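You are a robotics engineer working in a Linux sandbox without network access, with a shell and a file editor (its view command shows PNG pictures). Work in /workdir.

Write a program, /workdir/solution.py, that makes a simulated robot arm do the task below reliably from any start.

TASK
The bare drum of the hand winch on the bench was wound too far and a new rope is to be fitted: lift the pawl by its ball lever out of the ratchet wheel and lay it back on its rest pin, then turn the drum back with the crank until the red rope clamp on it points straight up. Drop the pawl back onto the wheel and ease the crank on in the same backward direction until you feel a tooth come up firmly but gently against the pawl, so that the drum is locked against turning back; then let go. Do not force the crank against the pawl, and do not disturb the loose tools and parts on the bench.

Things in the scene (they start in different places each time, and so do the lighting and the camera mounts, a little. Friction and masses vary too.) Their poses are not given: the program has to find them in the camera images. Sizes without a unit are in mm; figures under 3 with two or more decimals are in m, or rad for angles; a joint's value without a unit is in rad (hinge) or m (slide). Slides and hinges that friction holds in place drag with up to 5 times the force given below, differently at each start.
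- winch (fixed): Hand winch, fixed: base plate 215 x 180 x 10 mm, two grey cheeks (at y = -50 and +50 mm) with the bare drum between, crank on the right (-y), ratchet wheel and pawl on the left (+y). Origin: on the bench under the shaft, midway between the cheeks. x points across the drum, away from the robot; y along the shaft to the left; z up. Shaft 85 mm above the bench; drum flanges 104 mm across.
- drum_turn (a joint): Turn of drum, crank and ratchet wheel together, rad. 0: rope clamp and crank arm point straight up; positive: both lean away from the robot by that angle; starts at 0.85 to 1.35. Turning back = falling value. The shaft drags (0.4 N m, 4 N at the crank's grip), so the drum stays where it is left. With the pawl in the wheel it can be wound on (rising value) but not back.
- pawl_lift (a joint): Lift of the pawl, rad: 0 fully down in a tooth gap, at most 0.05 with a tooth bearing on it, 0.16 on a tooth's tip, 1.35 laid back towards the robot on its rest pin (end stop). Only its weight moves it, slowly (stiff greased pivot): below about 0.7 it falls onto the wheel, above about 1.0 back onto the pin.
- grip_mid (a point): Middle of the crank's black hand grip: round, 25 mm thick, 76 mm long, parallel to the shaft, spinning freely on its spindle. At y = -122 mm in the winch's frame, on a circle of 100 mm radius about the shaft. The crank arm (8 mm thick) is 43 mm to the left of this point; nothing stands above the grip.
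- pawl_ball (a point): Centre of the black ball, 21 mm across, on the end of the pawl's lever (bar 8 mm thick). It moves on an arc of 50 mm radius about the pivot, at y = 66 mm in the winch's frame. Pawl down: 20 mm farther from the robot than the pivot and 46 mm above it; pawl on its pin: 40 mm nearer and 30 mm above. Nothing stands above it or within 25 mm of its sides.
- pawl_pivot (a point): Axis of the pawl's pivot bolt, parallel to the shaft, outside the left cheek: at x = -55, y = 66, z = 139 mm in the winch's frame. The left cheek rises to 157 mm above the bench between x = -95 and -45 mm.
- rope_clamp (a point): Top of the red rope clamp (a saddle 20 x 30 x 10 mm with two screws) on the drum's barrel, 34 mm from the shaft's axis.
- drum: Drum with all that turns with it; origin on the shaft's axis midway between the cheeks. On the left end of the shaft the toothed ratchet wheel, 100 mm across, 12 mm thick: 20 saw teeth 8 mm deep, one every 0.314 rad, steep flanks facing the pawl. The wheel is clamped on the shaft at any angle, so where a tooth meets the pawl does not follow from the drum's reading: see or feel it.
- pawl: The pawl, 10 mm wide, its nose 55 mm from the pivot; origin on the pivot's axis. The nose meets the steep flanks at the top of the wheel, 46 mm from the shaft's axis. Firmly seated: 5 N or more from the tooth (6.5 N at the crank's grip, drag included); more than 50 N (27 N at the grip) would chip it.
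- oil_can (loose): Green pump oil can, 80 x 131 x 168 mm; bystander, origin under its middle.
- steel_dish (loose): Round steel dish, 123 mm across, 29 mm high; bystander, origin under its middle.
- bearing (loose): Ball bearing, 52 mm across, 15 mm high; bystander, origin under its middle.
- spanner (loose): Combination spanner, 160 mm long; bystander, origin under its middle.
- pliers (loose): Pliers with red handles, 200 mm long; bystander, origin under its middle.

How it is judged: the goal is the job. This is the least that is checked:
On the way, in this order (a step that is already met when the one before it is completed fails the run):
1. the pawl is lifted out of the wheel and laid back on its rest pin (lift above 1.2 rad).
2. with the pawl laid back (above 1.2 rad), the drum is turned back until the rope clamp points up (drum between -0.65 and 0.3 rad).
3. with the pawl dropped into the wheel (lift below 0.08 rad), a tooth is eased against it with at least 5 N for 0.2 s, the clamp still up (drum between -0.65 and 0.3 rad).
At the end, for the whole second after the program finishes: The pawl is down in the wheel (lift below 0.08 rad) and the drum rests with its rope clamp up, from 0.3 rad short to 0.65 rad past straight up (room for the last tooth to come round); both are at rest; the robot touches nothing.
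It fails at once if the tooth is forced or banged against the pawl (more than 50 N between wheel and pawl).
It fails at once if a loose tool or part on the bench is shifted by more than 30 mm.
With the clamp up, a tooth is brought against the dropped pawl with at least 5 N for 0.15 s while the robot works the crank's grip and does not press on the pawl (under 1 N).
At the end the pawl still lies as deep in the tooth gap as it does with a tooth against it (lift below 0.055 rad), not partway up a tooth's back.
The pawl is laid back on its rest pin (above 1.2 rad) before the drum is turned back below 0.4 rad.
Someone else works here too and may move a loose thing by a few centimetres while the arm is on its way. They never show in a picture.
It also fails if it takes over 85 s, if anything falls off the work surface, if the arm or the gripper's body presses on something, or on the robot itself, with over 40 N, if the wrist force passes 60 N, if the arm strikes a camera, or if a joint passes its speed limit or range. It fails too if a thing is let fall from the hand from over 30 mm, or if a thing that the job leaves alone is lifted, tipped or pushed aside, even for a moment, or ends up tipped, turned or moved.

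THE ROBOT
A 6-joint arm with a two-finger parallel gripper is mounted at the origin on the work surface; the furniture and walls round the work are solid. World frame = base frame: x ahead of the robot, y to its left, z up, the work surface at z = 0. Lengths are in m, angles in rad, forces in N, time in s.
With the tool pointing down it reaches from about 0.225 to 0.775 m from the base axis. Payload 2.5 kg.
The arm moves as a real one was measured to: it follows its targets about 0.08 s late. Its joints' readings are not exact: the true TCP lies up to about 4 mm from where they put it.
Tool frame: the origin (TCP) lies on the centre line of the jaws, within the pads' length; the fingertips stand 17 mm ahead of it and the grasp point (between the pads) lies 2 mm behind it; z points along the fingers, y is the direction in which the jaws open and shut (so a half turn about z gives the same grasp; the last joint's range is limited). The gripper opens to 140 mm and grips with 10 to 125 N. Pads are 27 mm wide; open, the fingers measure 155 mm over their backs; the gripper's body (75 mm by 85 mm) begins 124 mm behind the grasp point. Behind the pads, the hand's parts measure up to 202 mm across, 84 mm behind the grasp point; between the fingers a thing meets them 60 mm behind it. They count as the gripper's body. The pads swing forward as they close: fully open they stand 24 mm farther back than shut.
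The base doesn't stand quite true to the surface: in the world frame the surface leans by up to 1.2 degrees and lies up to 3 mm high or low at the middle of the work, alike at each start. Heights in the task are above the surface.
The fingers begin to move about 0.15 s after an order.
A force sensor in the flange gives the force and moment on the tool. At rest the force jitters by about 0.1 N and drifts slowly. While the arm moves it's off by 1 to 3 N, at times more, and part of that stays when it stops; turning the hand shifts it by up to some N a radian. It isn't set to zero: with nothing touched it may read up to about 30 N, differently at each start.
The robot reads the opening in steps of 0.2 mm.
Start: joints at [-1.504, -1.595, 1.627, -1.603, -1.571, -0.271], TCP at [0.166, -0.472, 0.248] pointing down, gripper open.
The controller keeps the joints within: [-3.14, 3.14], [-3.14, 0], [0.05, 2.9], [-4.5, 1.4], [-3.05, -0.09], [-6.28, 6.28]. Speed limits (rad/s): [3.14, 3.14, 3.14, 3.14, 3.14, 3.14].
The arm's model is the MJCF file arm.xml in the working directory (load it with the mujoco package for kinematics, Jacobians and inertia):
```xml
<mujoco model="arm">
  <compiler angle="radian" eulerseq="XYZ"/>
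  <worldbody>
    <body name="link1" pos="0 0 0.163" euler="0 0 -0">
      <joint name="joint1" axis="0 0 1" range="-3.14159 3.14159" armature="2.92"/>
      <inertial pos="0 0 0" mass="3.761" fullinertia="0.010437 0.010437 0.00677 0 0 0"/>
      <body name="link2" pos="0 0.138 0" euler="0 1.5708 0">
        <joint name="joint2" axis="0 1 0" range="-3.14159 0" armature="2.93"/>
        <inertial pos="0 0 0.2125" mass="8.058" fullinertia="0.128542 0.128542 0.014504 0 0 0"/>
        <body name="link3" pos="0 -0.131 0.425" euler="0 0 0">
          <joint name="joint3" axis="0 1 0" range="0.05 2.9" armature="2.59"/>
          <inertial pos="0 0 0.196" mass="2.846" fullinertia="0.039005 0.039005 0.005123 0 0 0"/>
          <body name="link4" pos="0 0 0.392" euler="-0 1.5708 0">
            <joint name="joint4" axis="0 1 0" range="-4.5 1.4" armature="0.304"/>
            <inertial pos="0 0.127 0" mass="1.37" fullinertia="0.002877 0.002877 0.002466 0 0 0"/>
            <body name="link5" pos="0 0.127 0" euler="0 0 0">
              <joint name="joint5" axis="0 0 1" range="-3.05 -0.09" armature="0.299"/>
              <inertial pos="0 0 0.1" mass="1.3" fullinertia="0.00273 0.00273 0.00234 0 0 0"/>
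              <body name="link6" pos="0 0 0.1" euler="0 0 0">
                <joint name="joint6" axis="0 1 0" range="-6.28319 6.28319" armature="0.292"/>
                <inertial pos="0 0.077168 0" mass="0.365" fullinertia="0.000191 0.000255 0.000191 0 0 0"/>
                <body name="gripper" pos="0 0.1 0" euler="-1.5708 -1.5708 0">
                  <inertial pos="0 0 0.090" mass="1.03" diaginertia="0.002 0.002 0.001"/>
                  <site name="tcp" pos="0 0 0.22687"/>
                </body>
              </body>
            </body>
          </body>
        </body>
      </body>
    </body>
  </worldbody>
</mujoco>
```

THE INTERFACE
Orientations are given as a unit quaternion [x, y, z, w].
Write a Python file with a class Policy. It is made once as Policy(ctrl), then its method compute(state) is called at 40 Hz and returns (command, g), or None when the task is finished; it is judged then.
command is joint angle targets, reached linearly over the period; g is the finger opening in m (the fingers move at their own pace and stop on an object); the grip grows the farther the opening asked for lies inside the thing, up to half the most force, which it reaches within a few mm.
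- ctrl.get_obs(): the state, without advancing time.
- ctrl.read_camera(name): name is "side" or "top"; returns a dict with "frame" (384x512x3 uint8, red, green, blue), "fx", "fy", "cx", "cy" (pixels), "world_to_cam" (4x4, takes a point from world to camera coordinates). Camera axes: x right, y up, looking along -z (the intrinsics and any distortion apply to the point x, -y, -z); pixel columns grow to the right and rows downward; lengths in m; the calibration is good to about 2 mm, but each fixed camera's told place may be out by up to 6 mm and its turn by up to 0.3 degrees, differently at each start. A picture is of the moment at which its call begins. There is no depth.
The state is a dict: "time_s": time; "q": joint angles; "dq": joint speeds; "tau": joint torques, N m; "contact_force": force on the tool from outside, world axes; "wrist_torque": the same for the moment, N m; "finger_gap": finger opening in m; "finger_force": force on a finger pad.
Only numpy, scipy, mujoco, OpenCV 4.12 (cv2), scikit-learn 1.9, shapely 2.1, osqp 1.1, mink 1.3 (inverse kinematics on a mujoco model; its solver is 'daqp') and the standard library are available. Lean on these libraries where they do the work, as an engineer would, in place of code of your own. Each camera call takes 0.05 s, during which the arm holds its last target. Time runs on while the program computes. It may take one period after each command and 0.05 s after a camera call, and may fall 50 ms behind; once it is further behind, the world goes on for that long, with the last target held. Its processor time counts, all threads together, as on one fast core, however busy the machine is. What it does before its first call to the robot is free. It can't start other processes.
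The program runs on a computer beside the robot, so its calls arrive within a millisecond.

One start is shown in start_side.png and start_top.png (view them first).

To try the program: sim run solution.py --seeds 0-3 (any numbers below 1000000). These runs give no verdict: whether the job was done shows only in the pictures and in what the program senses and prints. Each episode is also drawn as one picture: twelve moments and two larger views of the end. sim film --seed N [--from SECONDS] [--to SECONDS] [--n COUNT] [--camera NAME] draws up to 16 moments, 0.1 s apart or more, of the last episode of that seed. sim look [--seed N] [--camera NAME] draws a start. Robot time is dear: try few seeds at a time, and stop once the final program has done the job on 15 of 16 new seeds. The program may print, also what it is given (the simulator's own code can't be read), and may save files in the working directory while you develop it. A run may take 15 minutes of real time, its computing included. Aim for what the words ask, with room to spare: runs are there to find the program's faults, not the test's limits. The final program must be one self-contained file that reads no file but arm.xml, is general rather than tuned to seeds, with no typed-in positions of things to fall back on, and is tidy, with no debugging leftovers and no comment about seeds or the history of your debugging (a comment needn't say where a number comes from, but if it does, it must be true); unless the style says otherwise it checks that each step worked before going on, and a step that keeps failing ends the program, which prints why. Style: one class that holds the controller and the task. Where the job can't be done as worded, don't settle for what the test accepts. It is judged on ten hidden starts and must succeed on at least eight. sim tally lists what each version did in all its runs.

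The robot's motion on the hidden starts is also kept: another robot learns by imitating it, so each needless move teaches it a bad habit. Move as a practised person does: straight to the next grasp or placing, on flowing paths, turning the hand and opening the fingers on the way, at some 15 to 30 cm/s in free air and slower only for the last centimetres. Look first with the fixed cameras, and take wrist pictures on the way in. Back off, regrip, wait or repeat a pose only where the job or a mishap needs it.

View /workdir/start_side.png

View /workdir/start_top.png

```bash
cd /workdir; ls -la; sim --help; sim run --help; sim look --help; sim film --help; nproc
```

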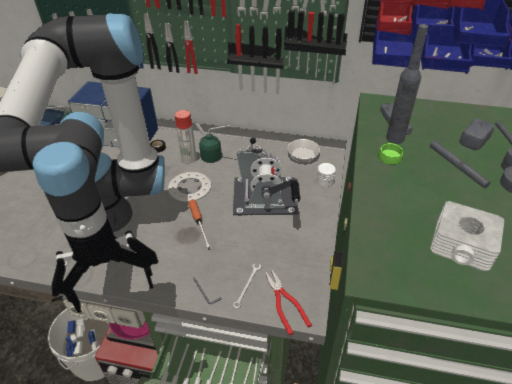

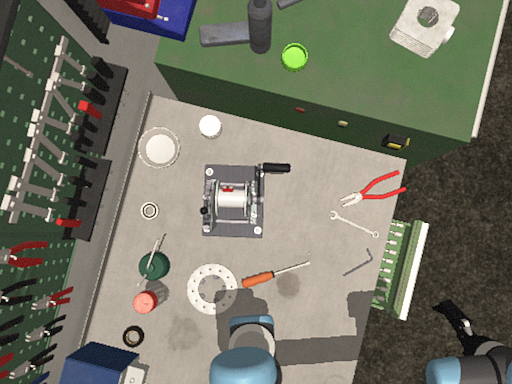

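```text
total 652
drwxr-xr-x  3 agent agent   4096 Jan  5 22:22 .
drwxr-xr-x 23 root  root    4096 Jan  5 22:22 ..
-rw-r--r--  1 agent agent   1910 Jan  1  1970 arm.xml
drwxr-xr-x  2 agent agent   4096 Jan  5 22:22 pics
-rw-r--r--  1 agent agent 282277 Jan  1  1970 start_side.png
-rw-r--r--  1 agent agent 364888 Jan  1  1970 start_top.png
usage: sim [-h] {run,look,film,tally} ...

positional arguments:
  {run,look,film,tally}

options:
  -h, --help            show this help message and exit
usage: sim run [-h] [--seeds SEEDS] [--film] program

positional arguments:
  program

options:
  -h, --help     show this help message and exit
  --seeds SEEDS
  --film
usage: sim look [-h] [--seed SEED] [--camera CAMERA]

options:
  -h, --help       show this help message and exit
  --seed SEED
  --camera CAMERA
usage: sim film [-h] [--seed SEED] [--from START] [--to STOP] [--n N]
                [--camera CAMERA]

options:
  -h, --help       show this help message and exit
  --seed SEED
  --from START
  --to STOP
  --n N
  --camera CAMERA
4
```

```bash
cd /workdir; mkdir -p dev data; cat > dev/probe.py <<'E'
import pickle, numpy as np, time, os
class Policy:
    def __init__(s, ctrl):
        s.c=ctrl
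    def compute(s, st):
        d={n:s.c.read_camera(n) for n in ("side","top")}
        d['top2']=s.c.read_camera('top')
        d['st']=st
        name='/workdir/data/%d.pkl'%time.time_ns()
        pickle.dump(d,open(name,'wb'))
        print(name)
        for n in ("side","top"):
            print({k:v for k,v in d[n].items() if k!='frame'})
        print(st)
        return None
E
sim run dev/probe.py --seeds 0-1; ls data pics; sim look --seed 2
```

```text
seed 0: ran (1.45 s)
  peaks (forces smoothed over 0.04 s; joint_speed as a share of its limit): {'wrist_N': 0.01, 'joint_speed': 0.0}
  printed:
    /workdir/data/1799187850697348791.pkl
    {'fx': 433.9998676526156, 'fy': 433.9998676526156, 'cx': 263.3963122391894, 'cy': 187.58230473586707, 'world_to_cam': array([[ 0.99836329, -0.05453908, -0.0172115 , -0.48181259],
           [ 0.04954992,  0.67460435,  0.73651461, -0.10044506],
           [-0.02855788, -0.73616198,  0.67620263, -1.40338186],
           [ 0.        ,  0.        ,  0.        ,  1.        ]])}
    {'fx': 486.1119529063315, 'fy': 486.1119529063315, 'cx': 260.99613865991097, 'cy': 203.87856546671372, 'world_to_cam': array([[ 0.00268965, -0.9998427 ,  0.01753089, -0.00747181],
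           [ 0.99834961,  0.00369049,  0.05730995, -0.50983262],
           [-0.05736564,  0.01734781,  0.9982025 , -1.41533834],
           [ 0.        ,  0.        ,  0.        ,  1.        ]])}
    {'time_s': 0.0, 'q': array([-1.504308, -1.5945  ,  1.627212, -1.6035  , -1.5708  , -0.271308]), 'dq': array([ 9.39773663e-04, -5.80631455e-04, -2.02890111e-03, -6.64911513e-04,
           -1.93034015e-03,  6.86689747e-05]), 'tau': array([ 3.31673424e-01, -2.29330148e+01, -2.36709261e+01, -2.67353164e+00,
           -2.71617363e-03,  2.04809669e-02]), 'contact_force': array([  8.65211823,  16.53441744, -27.68909112]), 'wrist_torque': array([ 0.55367661, -0.02604244,  0.15822849]), 'finger_force': 0.0, 'finger_gap': 0.14007}
seed 1: ran (1.45 s)
  peaks (forces smoothed over 0.04 s; joint_speed as a share of its limit): {'wrist_N': 0.01, 'joint_speed': 0.0}
  printed:
    /workdir/data/1799187850696843886.pkl
    {'fx': 433.9998676526156, 'fy': 433.9998676526156, 'cx': 263.3963122391894, 'cy': 187.58230473586707, 'world_to_cam': array([[ 0.999487  , -0.03096805, -0.00816763, -0.48533708],
           [ 0.02746918,  0.69777702,  0.71578815, -0.06736245],
           [-0.01646738, -0.71564531,  0.69826973, -1.4228334 ],
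           [ 0.        ,  0.        ,  0.        ,  1.        ]])}
    {'fx': 486.1119529063315, 'fy': 486.1119529063315, 'cx': 260.99613865991097, 'cy': 203.87856546671372, 'world_to_cam': array([[-0.01930997, -0.99957284,  0.02193748, -0.01508631],
           [ 0.99927563, -0.01857528,  0.03321396, -0.47488928],
           [-0.03279228,  0.02256295,  0.99920748, -1.42285589],
           [ 0.        ,  0.        ,  0.        ,  1.        ]])}
    {'time_s': 0.0, 'q': array([-1.504296, -1.5945  ,  1.6272  , -1.6035  , -1.5708  , -0.271296]), 'dq': array([-3.78605073e-04,  3.48733607e-04, -1.74771365e-03,  4.92039486e-05,
            1.73829634e-03,  1.73216018e-03]), 'tau': array([  0.34280231, -23.00031115, -23.64552609,  -2.66591026,
             0.05399416,   0.0477437 ]), 'contact_force': array([  2.43601518, -15.8304434 ,  -7.14183323]), 'wrist_torque': array([ 0.04701541, -0.00162448,  0.03067133]), 'finger_force': 0.0, 'finger_gap': 0.14007}
2 run
data:
1799187850696843886.pkl
1799187850697348791.pkl

pics:
picture: /workdir/pics/look_1.png
```

```bash
cd /workdir; rm data/*; sed -i '/for n in ("side","top"):$/,/print(st)/d' dev/probe.py; cat dev/probe.py; sim run dev/probe.py --seeds 0-23 > probe.log; python - <<'E'
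import re,os
t=open('probe.log').read()
for s,f in re.findall(r'seed (\d+):.*?(/workdir/data/\d+\.pkl)',t,re.S): os.rename(f,'data/s%s.pkl'%s)
E
tail -5 probe.log; ls data pics; python - <<'E'
import pickle,numpy as np,cv2
for cam in('top','side'):
    ims=[pickle.load(open(f'data/s{i}.pkl','rb'))[cam]['frame'][...,::-1] for i in range(12)]
    cv2.imwrite(f'dev/{cam}.png',np.vstack([np.hstack(ims[i*4:i*4+4]) for i in range(3)]))
E
```

View /workdir/dev/top.png

View /workdir/dev/side.png

```text
import pickle, numpy as np, time, os
class Policy:
    def __init__(s, ctrl):
        s.c=ctrl
    def compute(s, st):
        d={n:s.c.read_camera(n) for n in ("side","top")}
        d['top2']=s.c.read_camera('top')
        d['st']=st
        name='/workdir/data/%d.pkl'%time.time_ns()
        pickle.dump(d,open(name,'wb'))
        print(name)
        return None
seed 23: ran (1.45 s)
  peaks (forces smoothed over 0.04 s; joint_speed as a share of its limit): {'wrist_N': 0.01, 'joint_speed': 0.0}
  printed:
    /workdir/data/1799187928541795802.pkl
24 run
data:
s0.pkl
s1.pkl
s10.pkl
s11.pkl
s12.pkl
s13.pkl
s14.pkl
s15.pkl
s16.pkl
s17.pkl
s18.pkl
s19.pkl
s2.pkl
s20.pkl
s21.pkl
s22.pkl
s23.pkl
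s3.pkl
s4.pkl
s5.pkl
s6.pkl
s7.pkl
s8.pkl
s9.pkl

pics:
look_1.png
```

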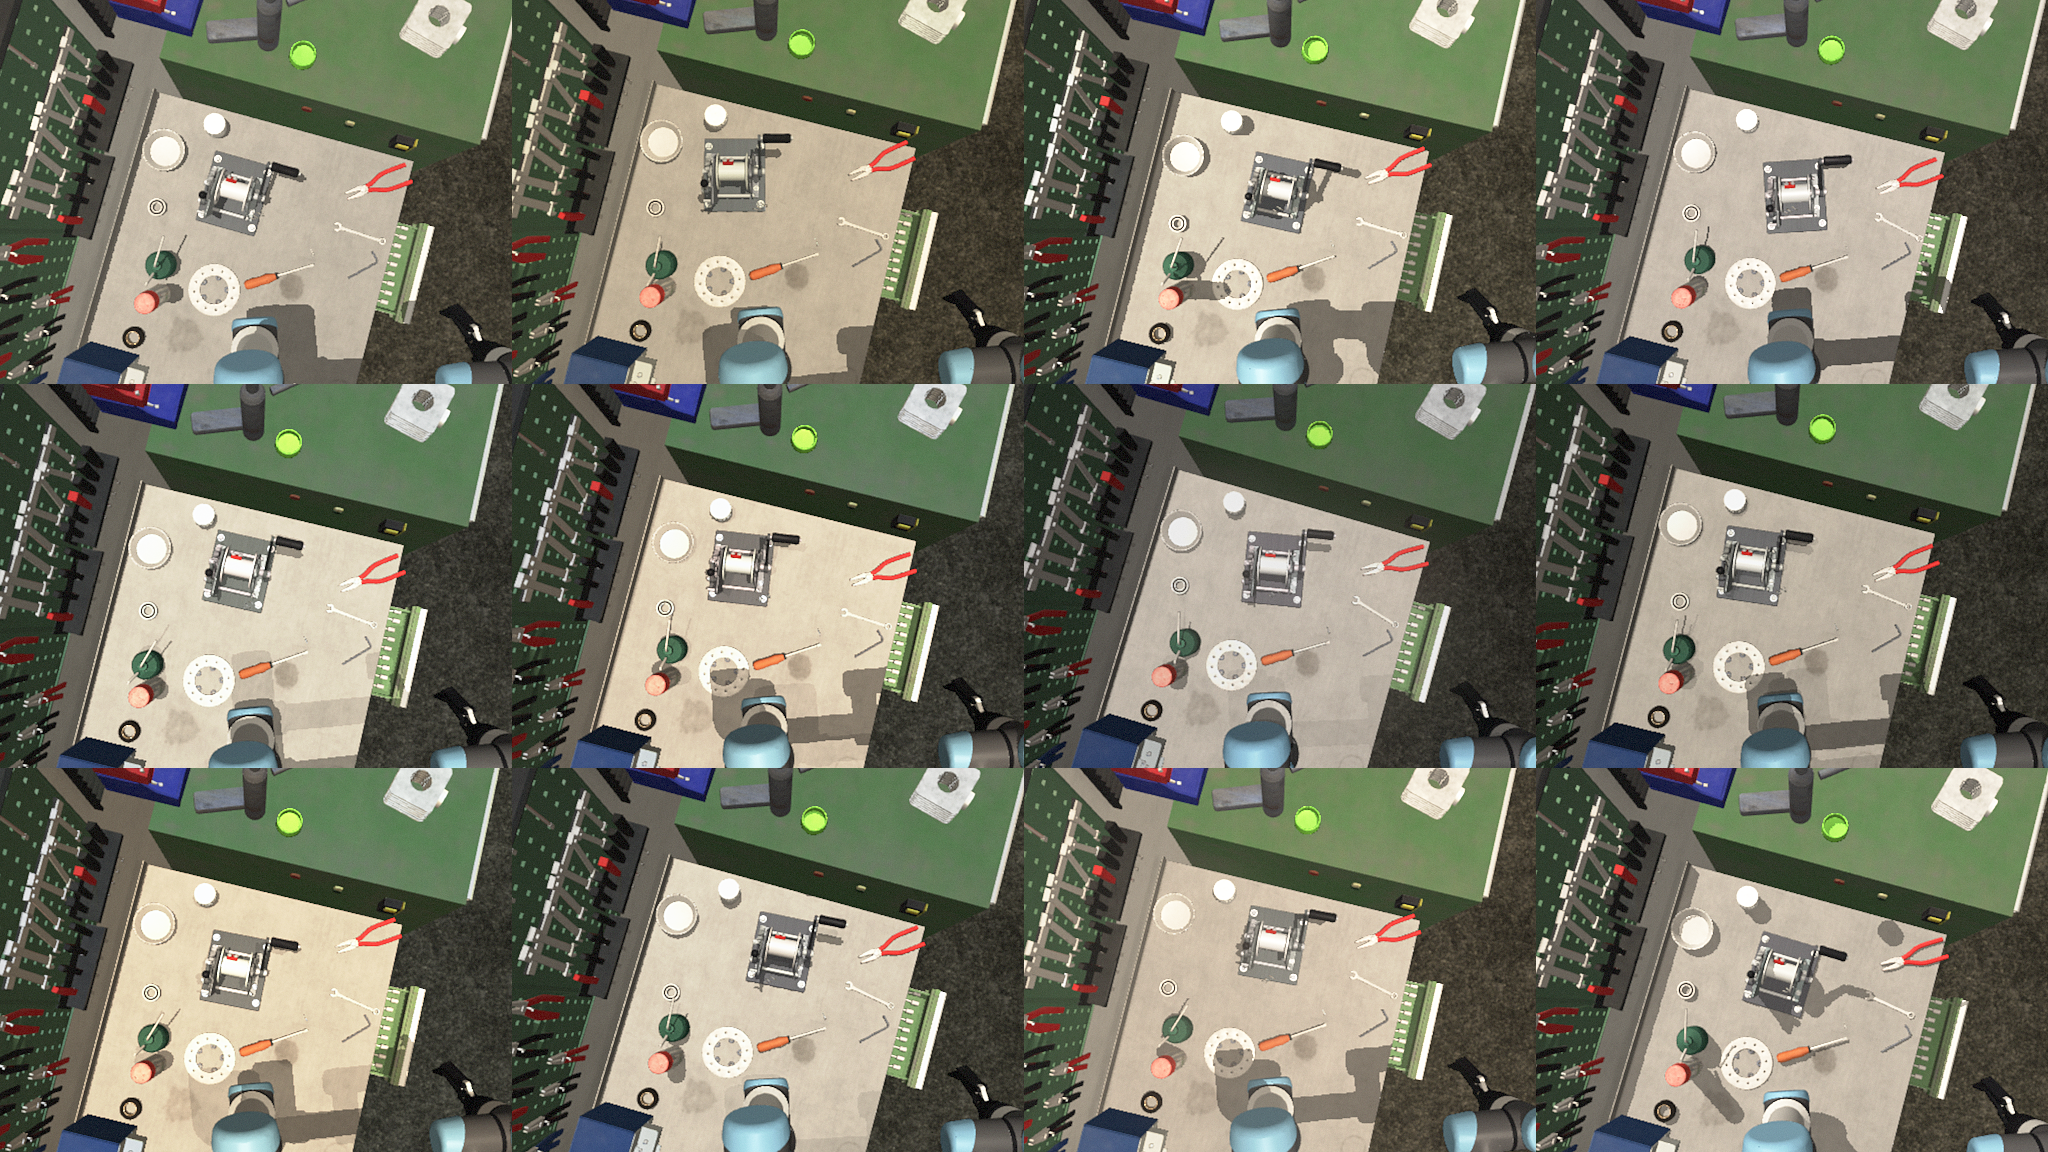

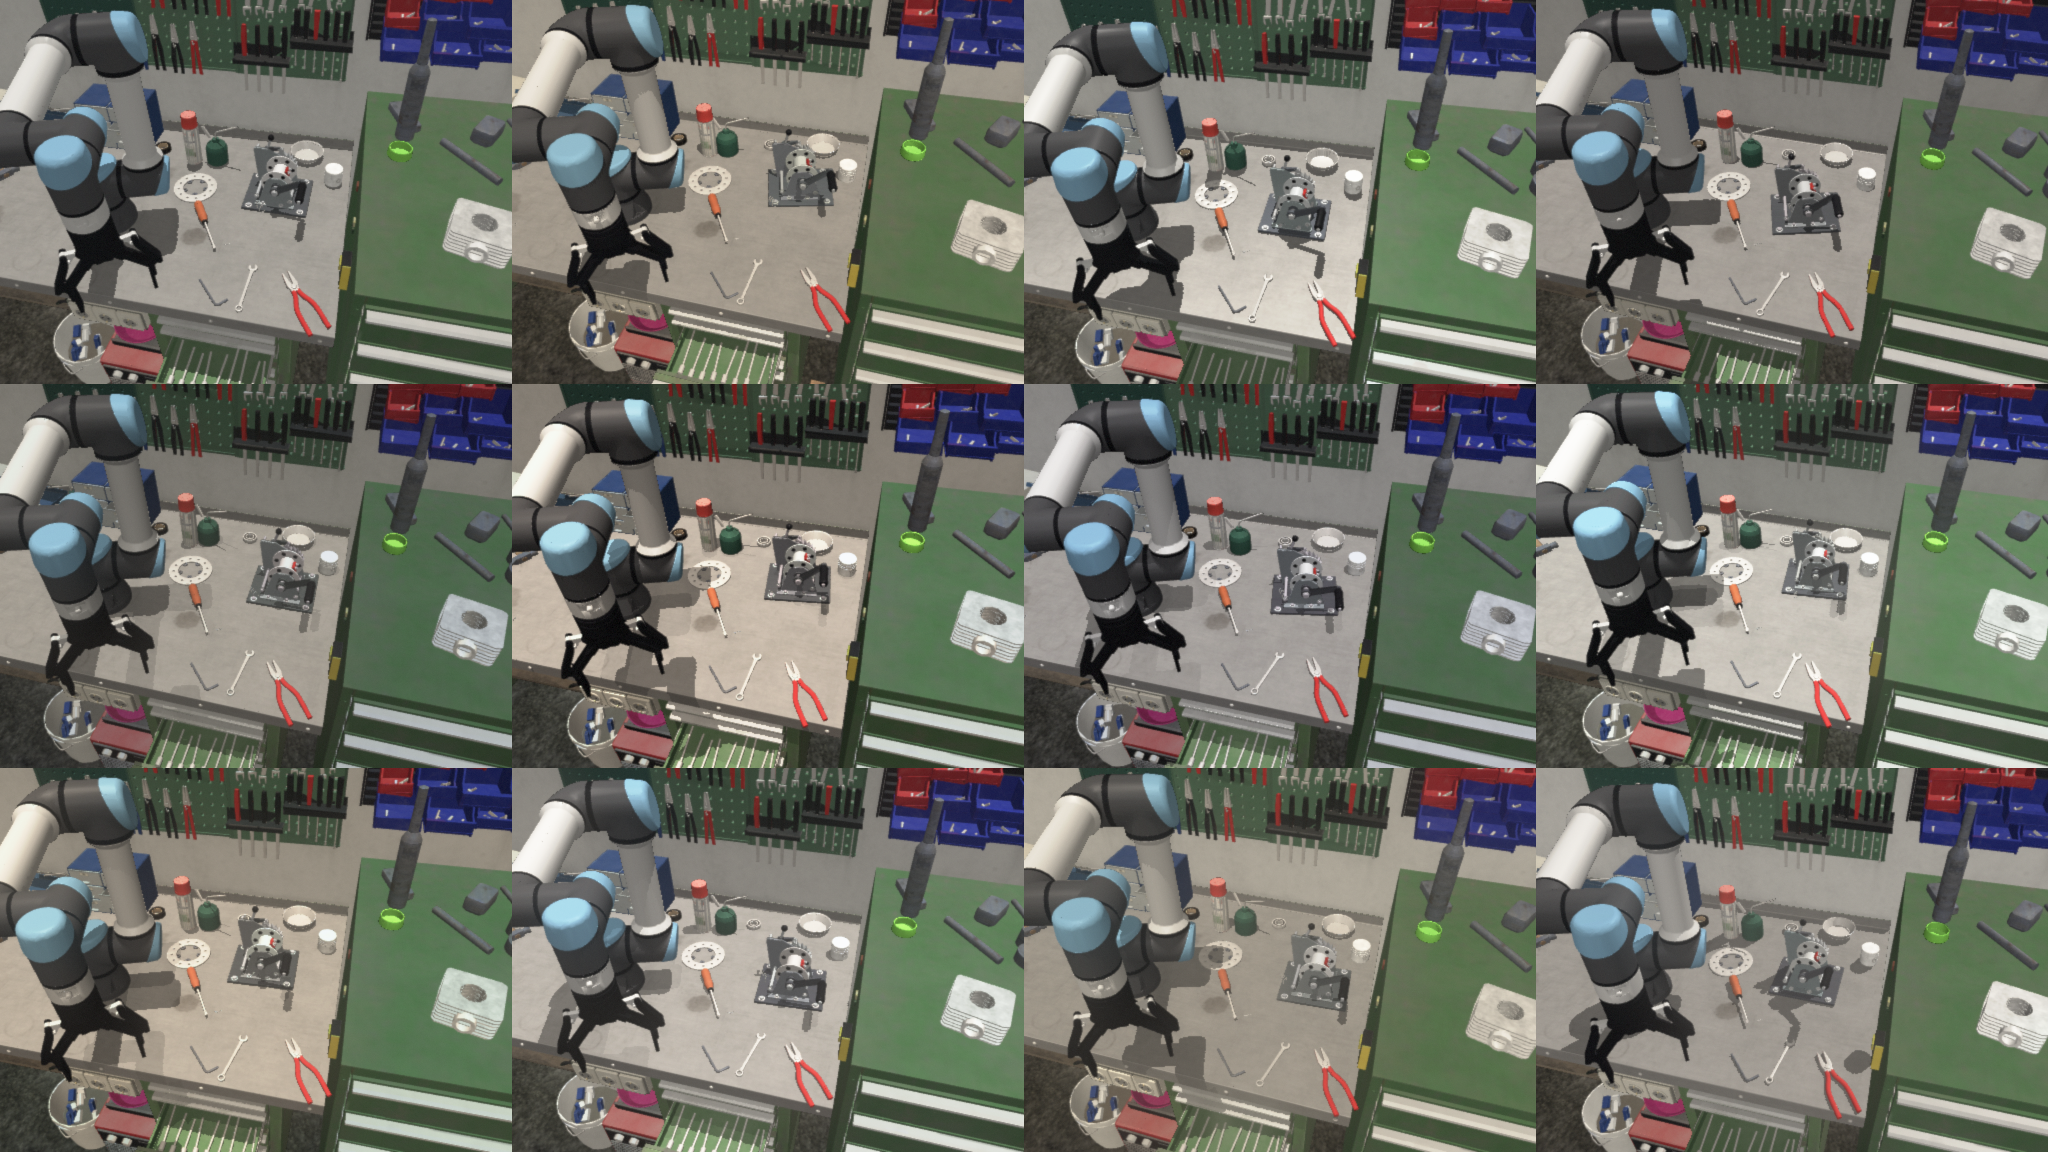

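```bash
cd /workdir; cat > dev/u.py <<'E'
import pickle,numpy as np,cv2
def load(i): return pickle.load(open(f'/workdir/data/s{i}.pkl','rb'))
def proj(c,P):
    P=np.asarray(P,float); Q=P@c['world_to_cam'][:3,:3].T+c['world_to_cam'][:3,3]
    return np.stack([c['cx']+c['fx']*Q[...,0]/-Q[...,2],c['cy']+c['fy']*Q[...,1]/Q[...,2]],-1)
E
python - <<'E'
from dev.u import *
for cam in('top','side'):
    ims=[]
    for i in (0,1,2,6,10,11):
        c=load(i)[cam]; u,v=proj(c,[.49,.05,.08]).astype(int)
        ims.append(cv2.resize(c['frame'][v-65:v+65,u-65:u+65,::-1],None,fx=5,fy=5,interpolation=cv2.INTER_CUBIC))
    cv2.imwrite(f'dev/{cam}.png',np.vstack([np.hstack(ims[i*3:i*3+3]) for i in range(2)]))
    print(np.linalg.inv(c['world_to_cam'])[:3,3], c.keys())
d=load(0);print(np.std(d['top']['frame'].astype(float)-d['top2']['frame']))
E
```

View /workdir/dev/top.png

View /workdir/dev/side.png

```text
[0.40512225 0.00508336 1.43581518] dict_keys(['frame', 'fx', 'fy', 'cx', 'cy', 'world_to_cam'])
[ 0.45118847 -0.99424241  1.01974519] dict_keys(['frame', 'fx', 'fy', 'cx', 'cy', 'world_to_cam'])
3.799649828330338
```

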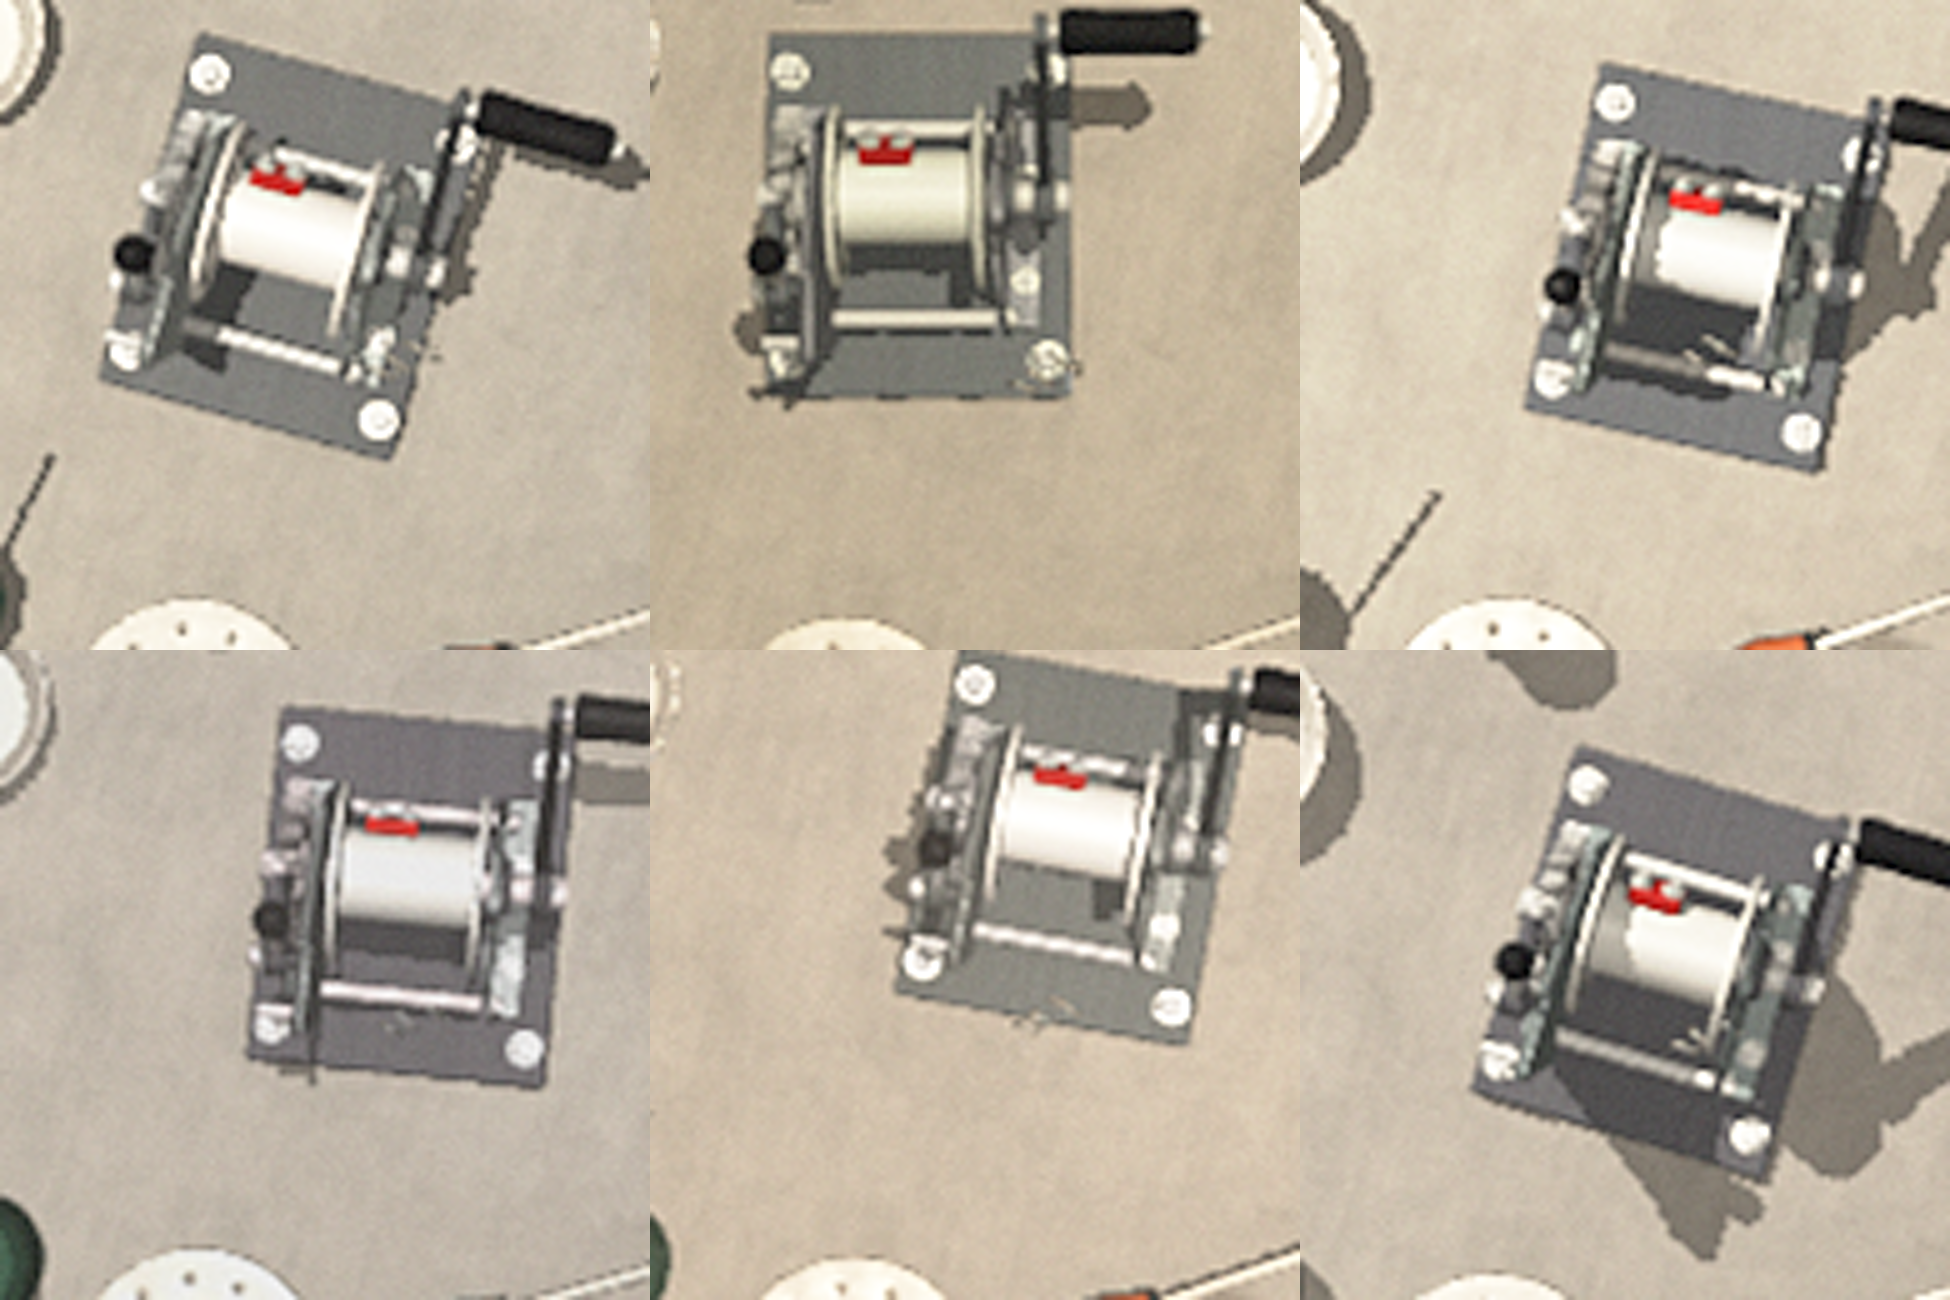

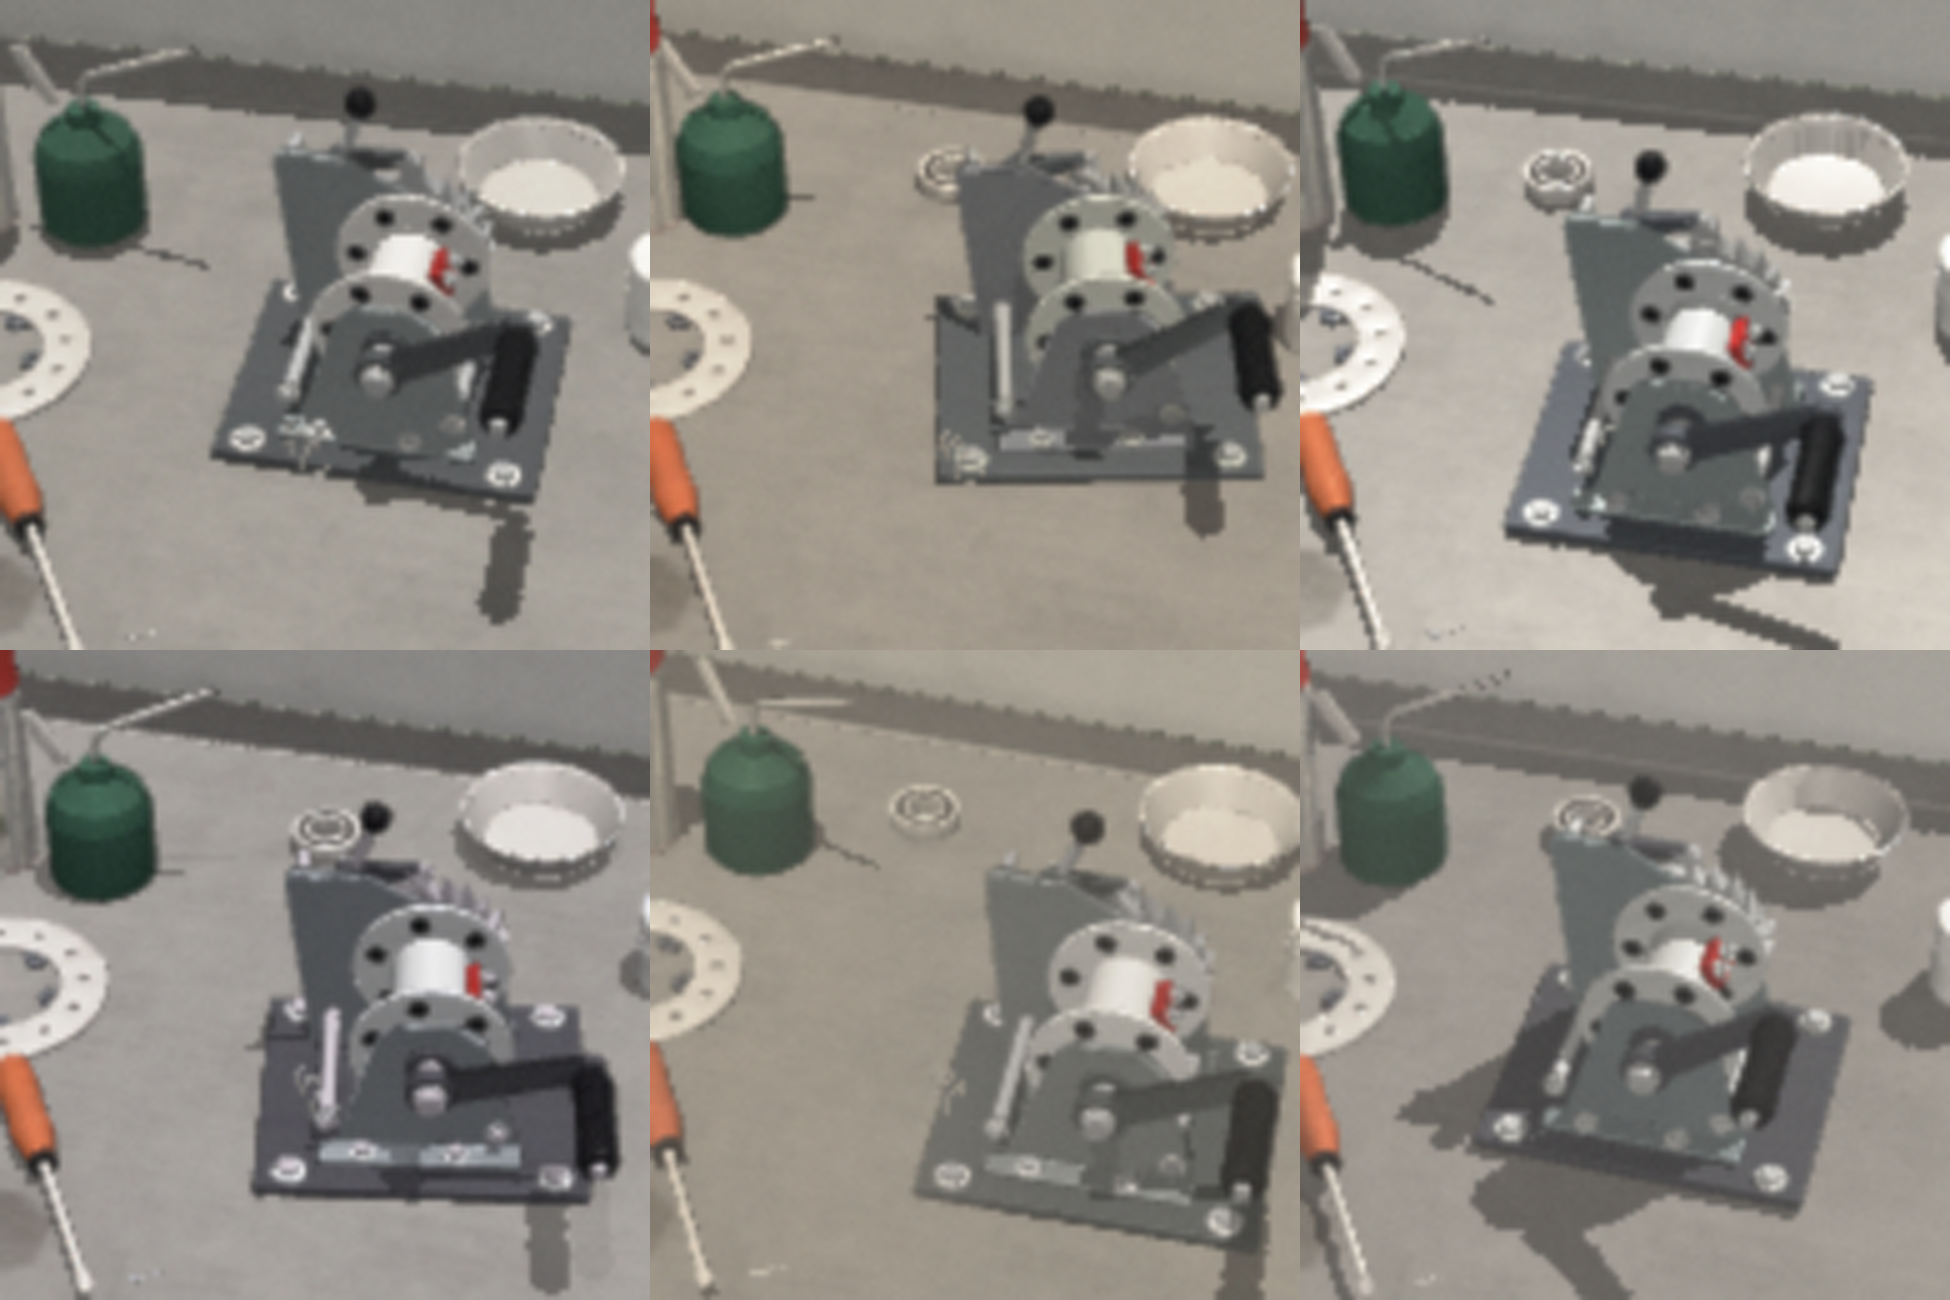

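```bash
cd /workdir; cat >> dev/u.py <<'E'
def ray(c,uv):
    T=np.linalg.inv(c['world_to_cam']); d=T[:3,:3]@np.array([(uv[0]-c['cx'])/c['fx'],-(uv[1]-c['cy'])/c['fy'],-1]); return T[:3,3],d/np.linalg.norm(d)
def onz(c,uv,z):
    o,d=ray(c,uv); return o+d*(z-o[2])/d[2]
def tri(d,a,b):
    A=0;B=0
    for c,uv in((d['top'],a),(d['side'],b)):
        o,v=ray(c,uv);M=np.eye(3)-np.outer(v,v);A=A+M;B=B+M@o
    return np.linalg.solve(A,B)
E
python - <<'E'
from dev.u import *
np.set_printoptions(precision=4,suppress=True)
d=load(0)
def px(cam,x,y):
    u,v=proj(d[cam],[.49,.05,.08]).astype(int); return (u-65+(x+.5)/5-.5,v-65+(y+.5)/5-.5)
T=lambda x,y:px('top',x,y);S=lambda x,y:px('side',x,y)
ball=tri(d,T(132,254),S(360,102));print('ball',ball)
a=tri(d,T(99,379),S(212,452));b=tri(d,T(390,459),S(212,452))
c=[onz(d['top'],T(*p),.01) for p in((199,32),(99,379),(390,459))]
ex=c[0]-c[1];print(np.linalg.norm(ex),np.linalg.norm(c[1]-c[2]));ex/=np.linalg.norm(ex);R=np.array([ex,np.cross([0,0,1],ex),[0,0,1]])
o=onz(d['top'],T(132,254),.185)-R.T@[-.035,.066,.185];print(o)
for p in c:print('corner',R@(p-o))
for p in((209,73),(378,420),(126,352)):print('washer',R@(onz(d['top'],T(*p),.012)-o))
print('clamp',R@(onz(d['top'],T(277,181),.105)-o),'grip',R@(onz(d['top'],T(546,128),.13)-o))
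o2=onz(d['side'],S(360,102),.185)-R.T@[-.035,.066,.185];print(o2)
for p in((247,438),(504,473)):print('washer',R@(onz(d['side'],S(*p),.012)-o2))
for y,ps in((.036,((384,217),(441,224),(469,267),(356,253))),(-.04,((360,294),(419,302)))):
  for p in ps:
    oo,v=ray(d['side'],S(*p));oo=R@(oo-o2);v=R@v;q=oo+v*(y-oo[1])/v[1];print('hole',q,np.hypot(q[0],q[2]-.085),np.arctan2(q[0],q[2]-.085))
print('cabinet',tri(d,(160,58),(367,92)), 'cap',tri(d,(302,54),(401,149)))
z=tri(d,(160,58),(367,92))[2];print(onz(d['top'],(480,139),z))
E
```

```text
ball [0.5206 0.1497 0.1866]
0.21369310859540763 0.17740118056230075
[0.5402 0.0769 0.    ]
corner [0.1107 0.0854 0.01  ]
corner [-0.103   0.0854  0.01  ]
corner [-0.1021 -0.092   0.01  ]
washer [0.0885 0.0728 0.012 ]
washer [-0.082 -0.079  0.012]
washer [-0.0835  0.0743  0.012 ]
clamp [0.0292 0.0099 0.105 ] grip [ 0.0943 -0.1246  0.13  ]
[0.5335 0.0786 0.    ]
washer [-0.0816 -0.0802  0.012 ]
washer [ 0.0884 -0.0787  0.012 ]
hole [-0.0131  0.036   0.1167] 0.03430173967432876 -0.3929077819503871
hole [0.0249 0.036  0.1167] 0.04031114523094942 0.6643045108616468
hole [0.0443 0.036  0.0831] 0.04437840540670001 1.6130461623353196
hole [-0.0322  0.036   0.0828] 0.03224341572415361 -1.6384150195555378
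hole [-0.0136 -0.04    0.1144] 0.03234604287194605 -0.4329693204131455
hole [ 0.0244 -0.04    0.1141] 0.03794785560341752 0.6970071894239704
cabinet [0.844  0.245  0.2807] cap [ 0.8492 -0.0972  0.3075]
[ 0.6545 -0.5334  0.2807]
```

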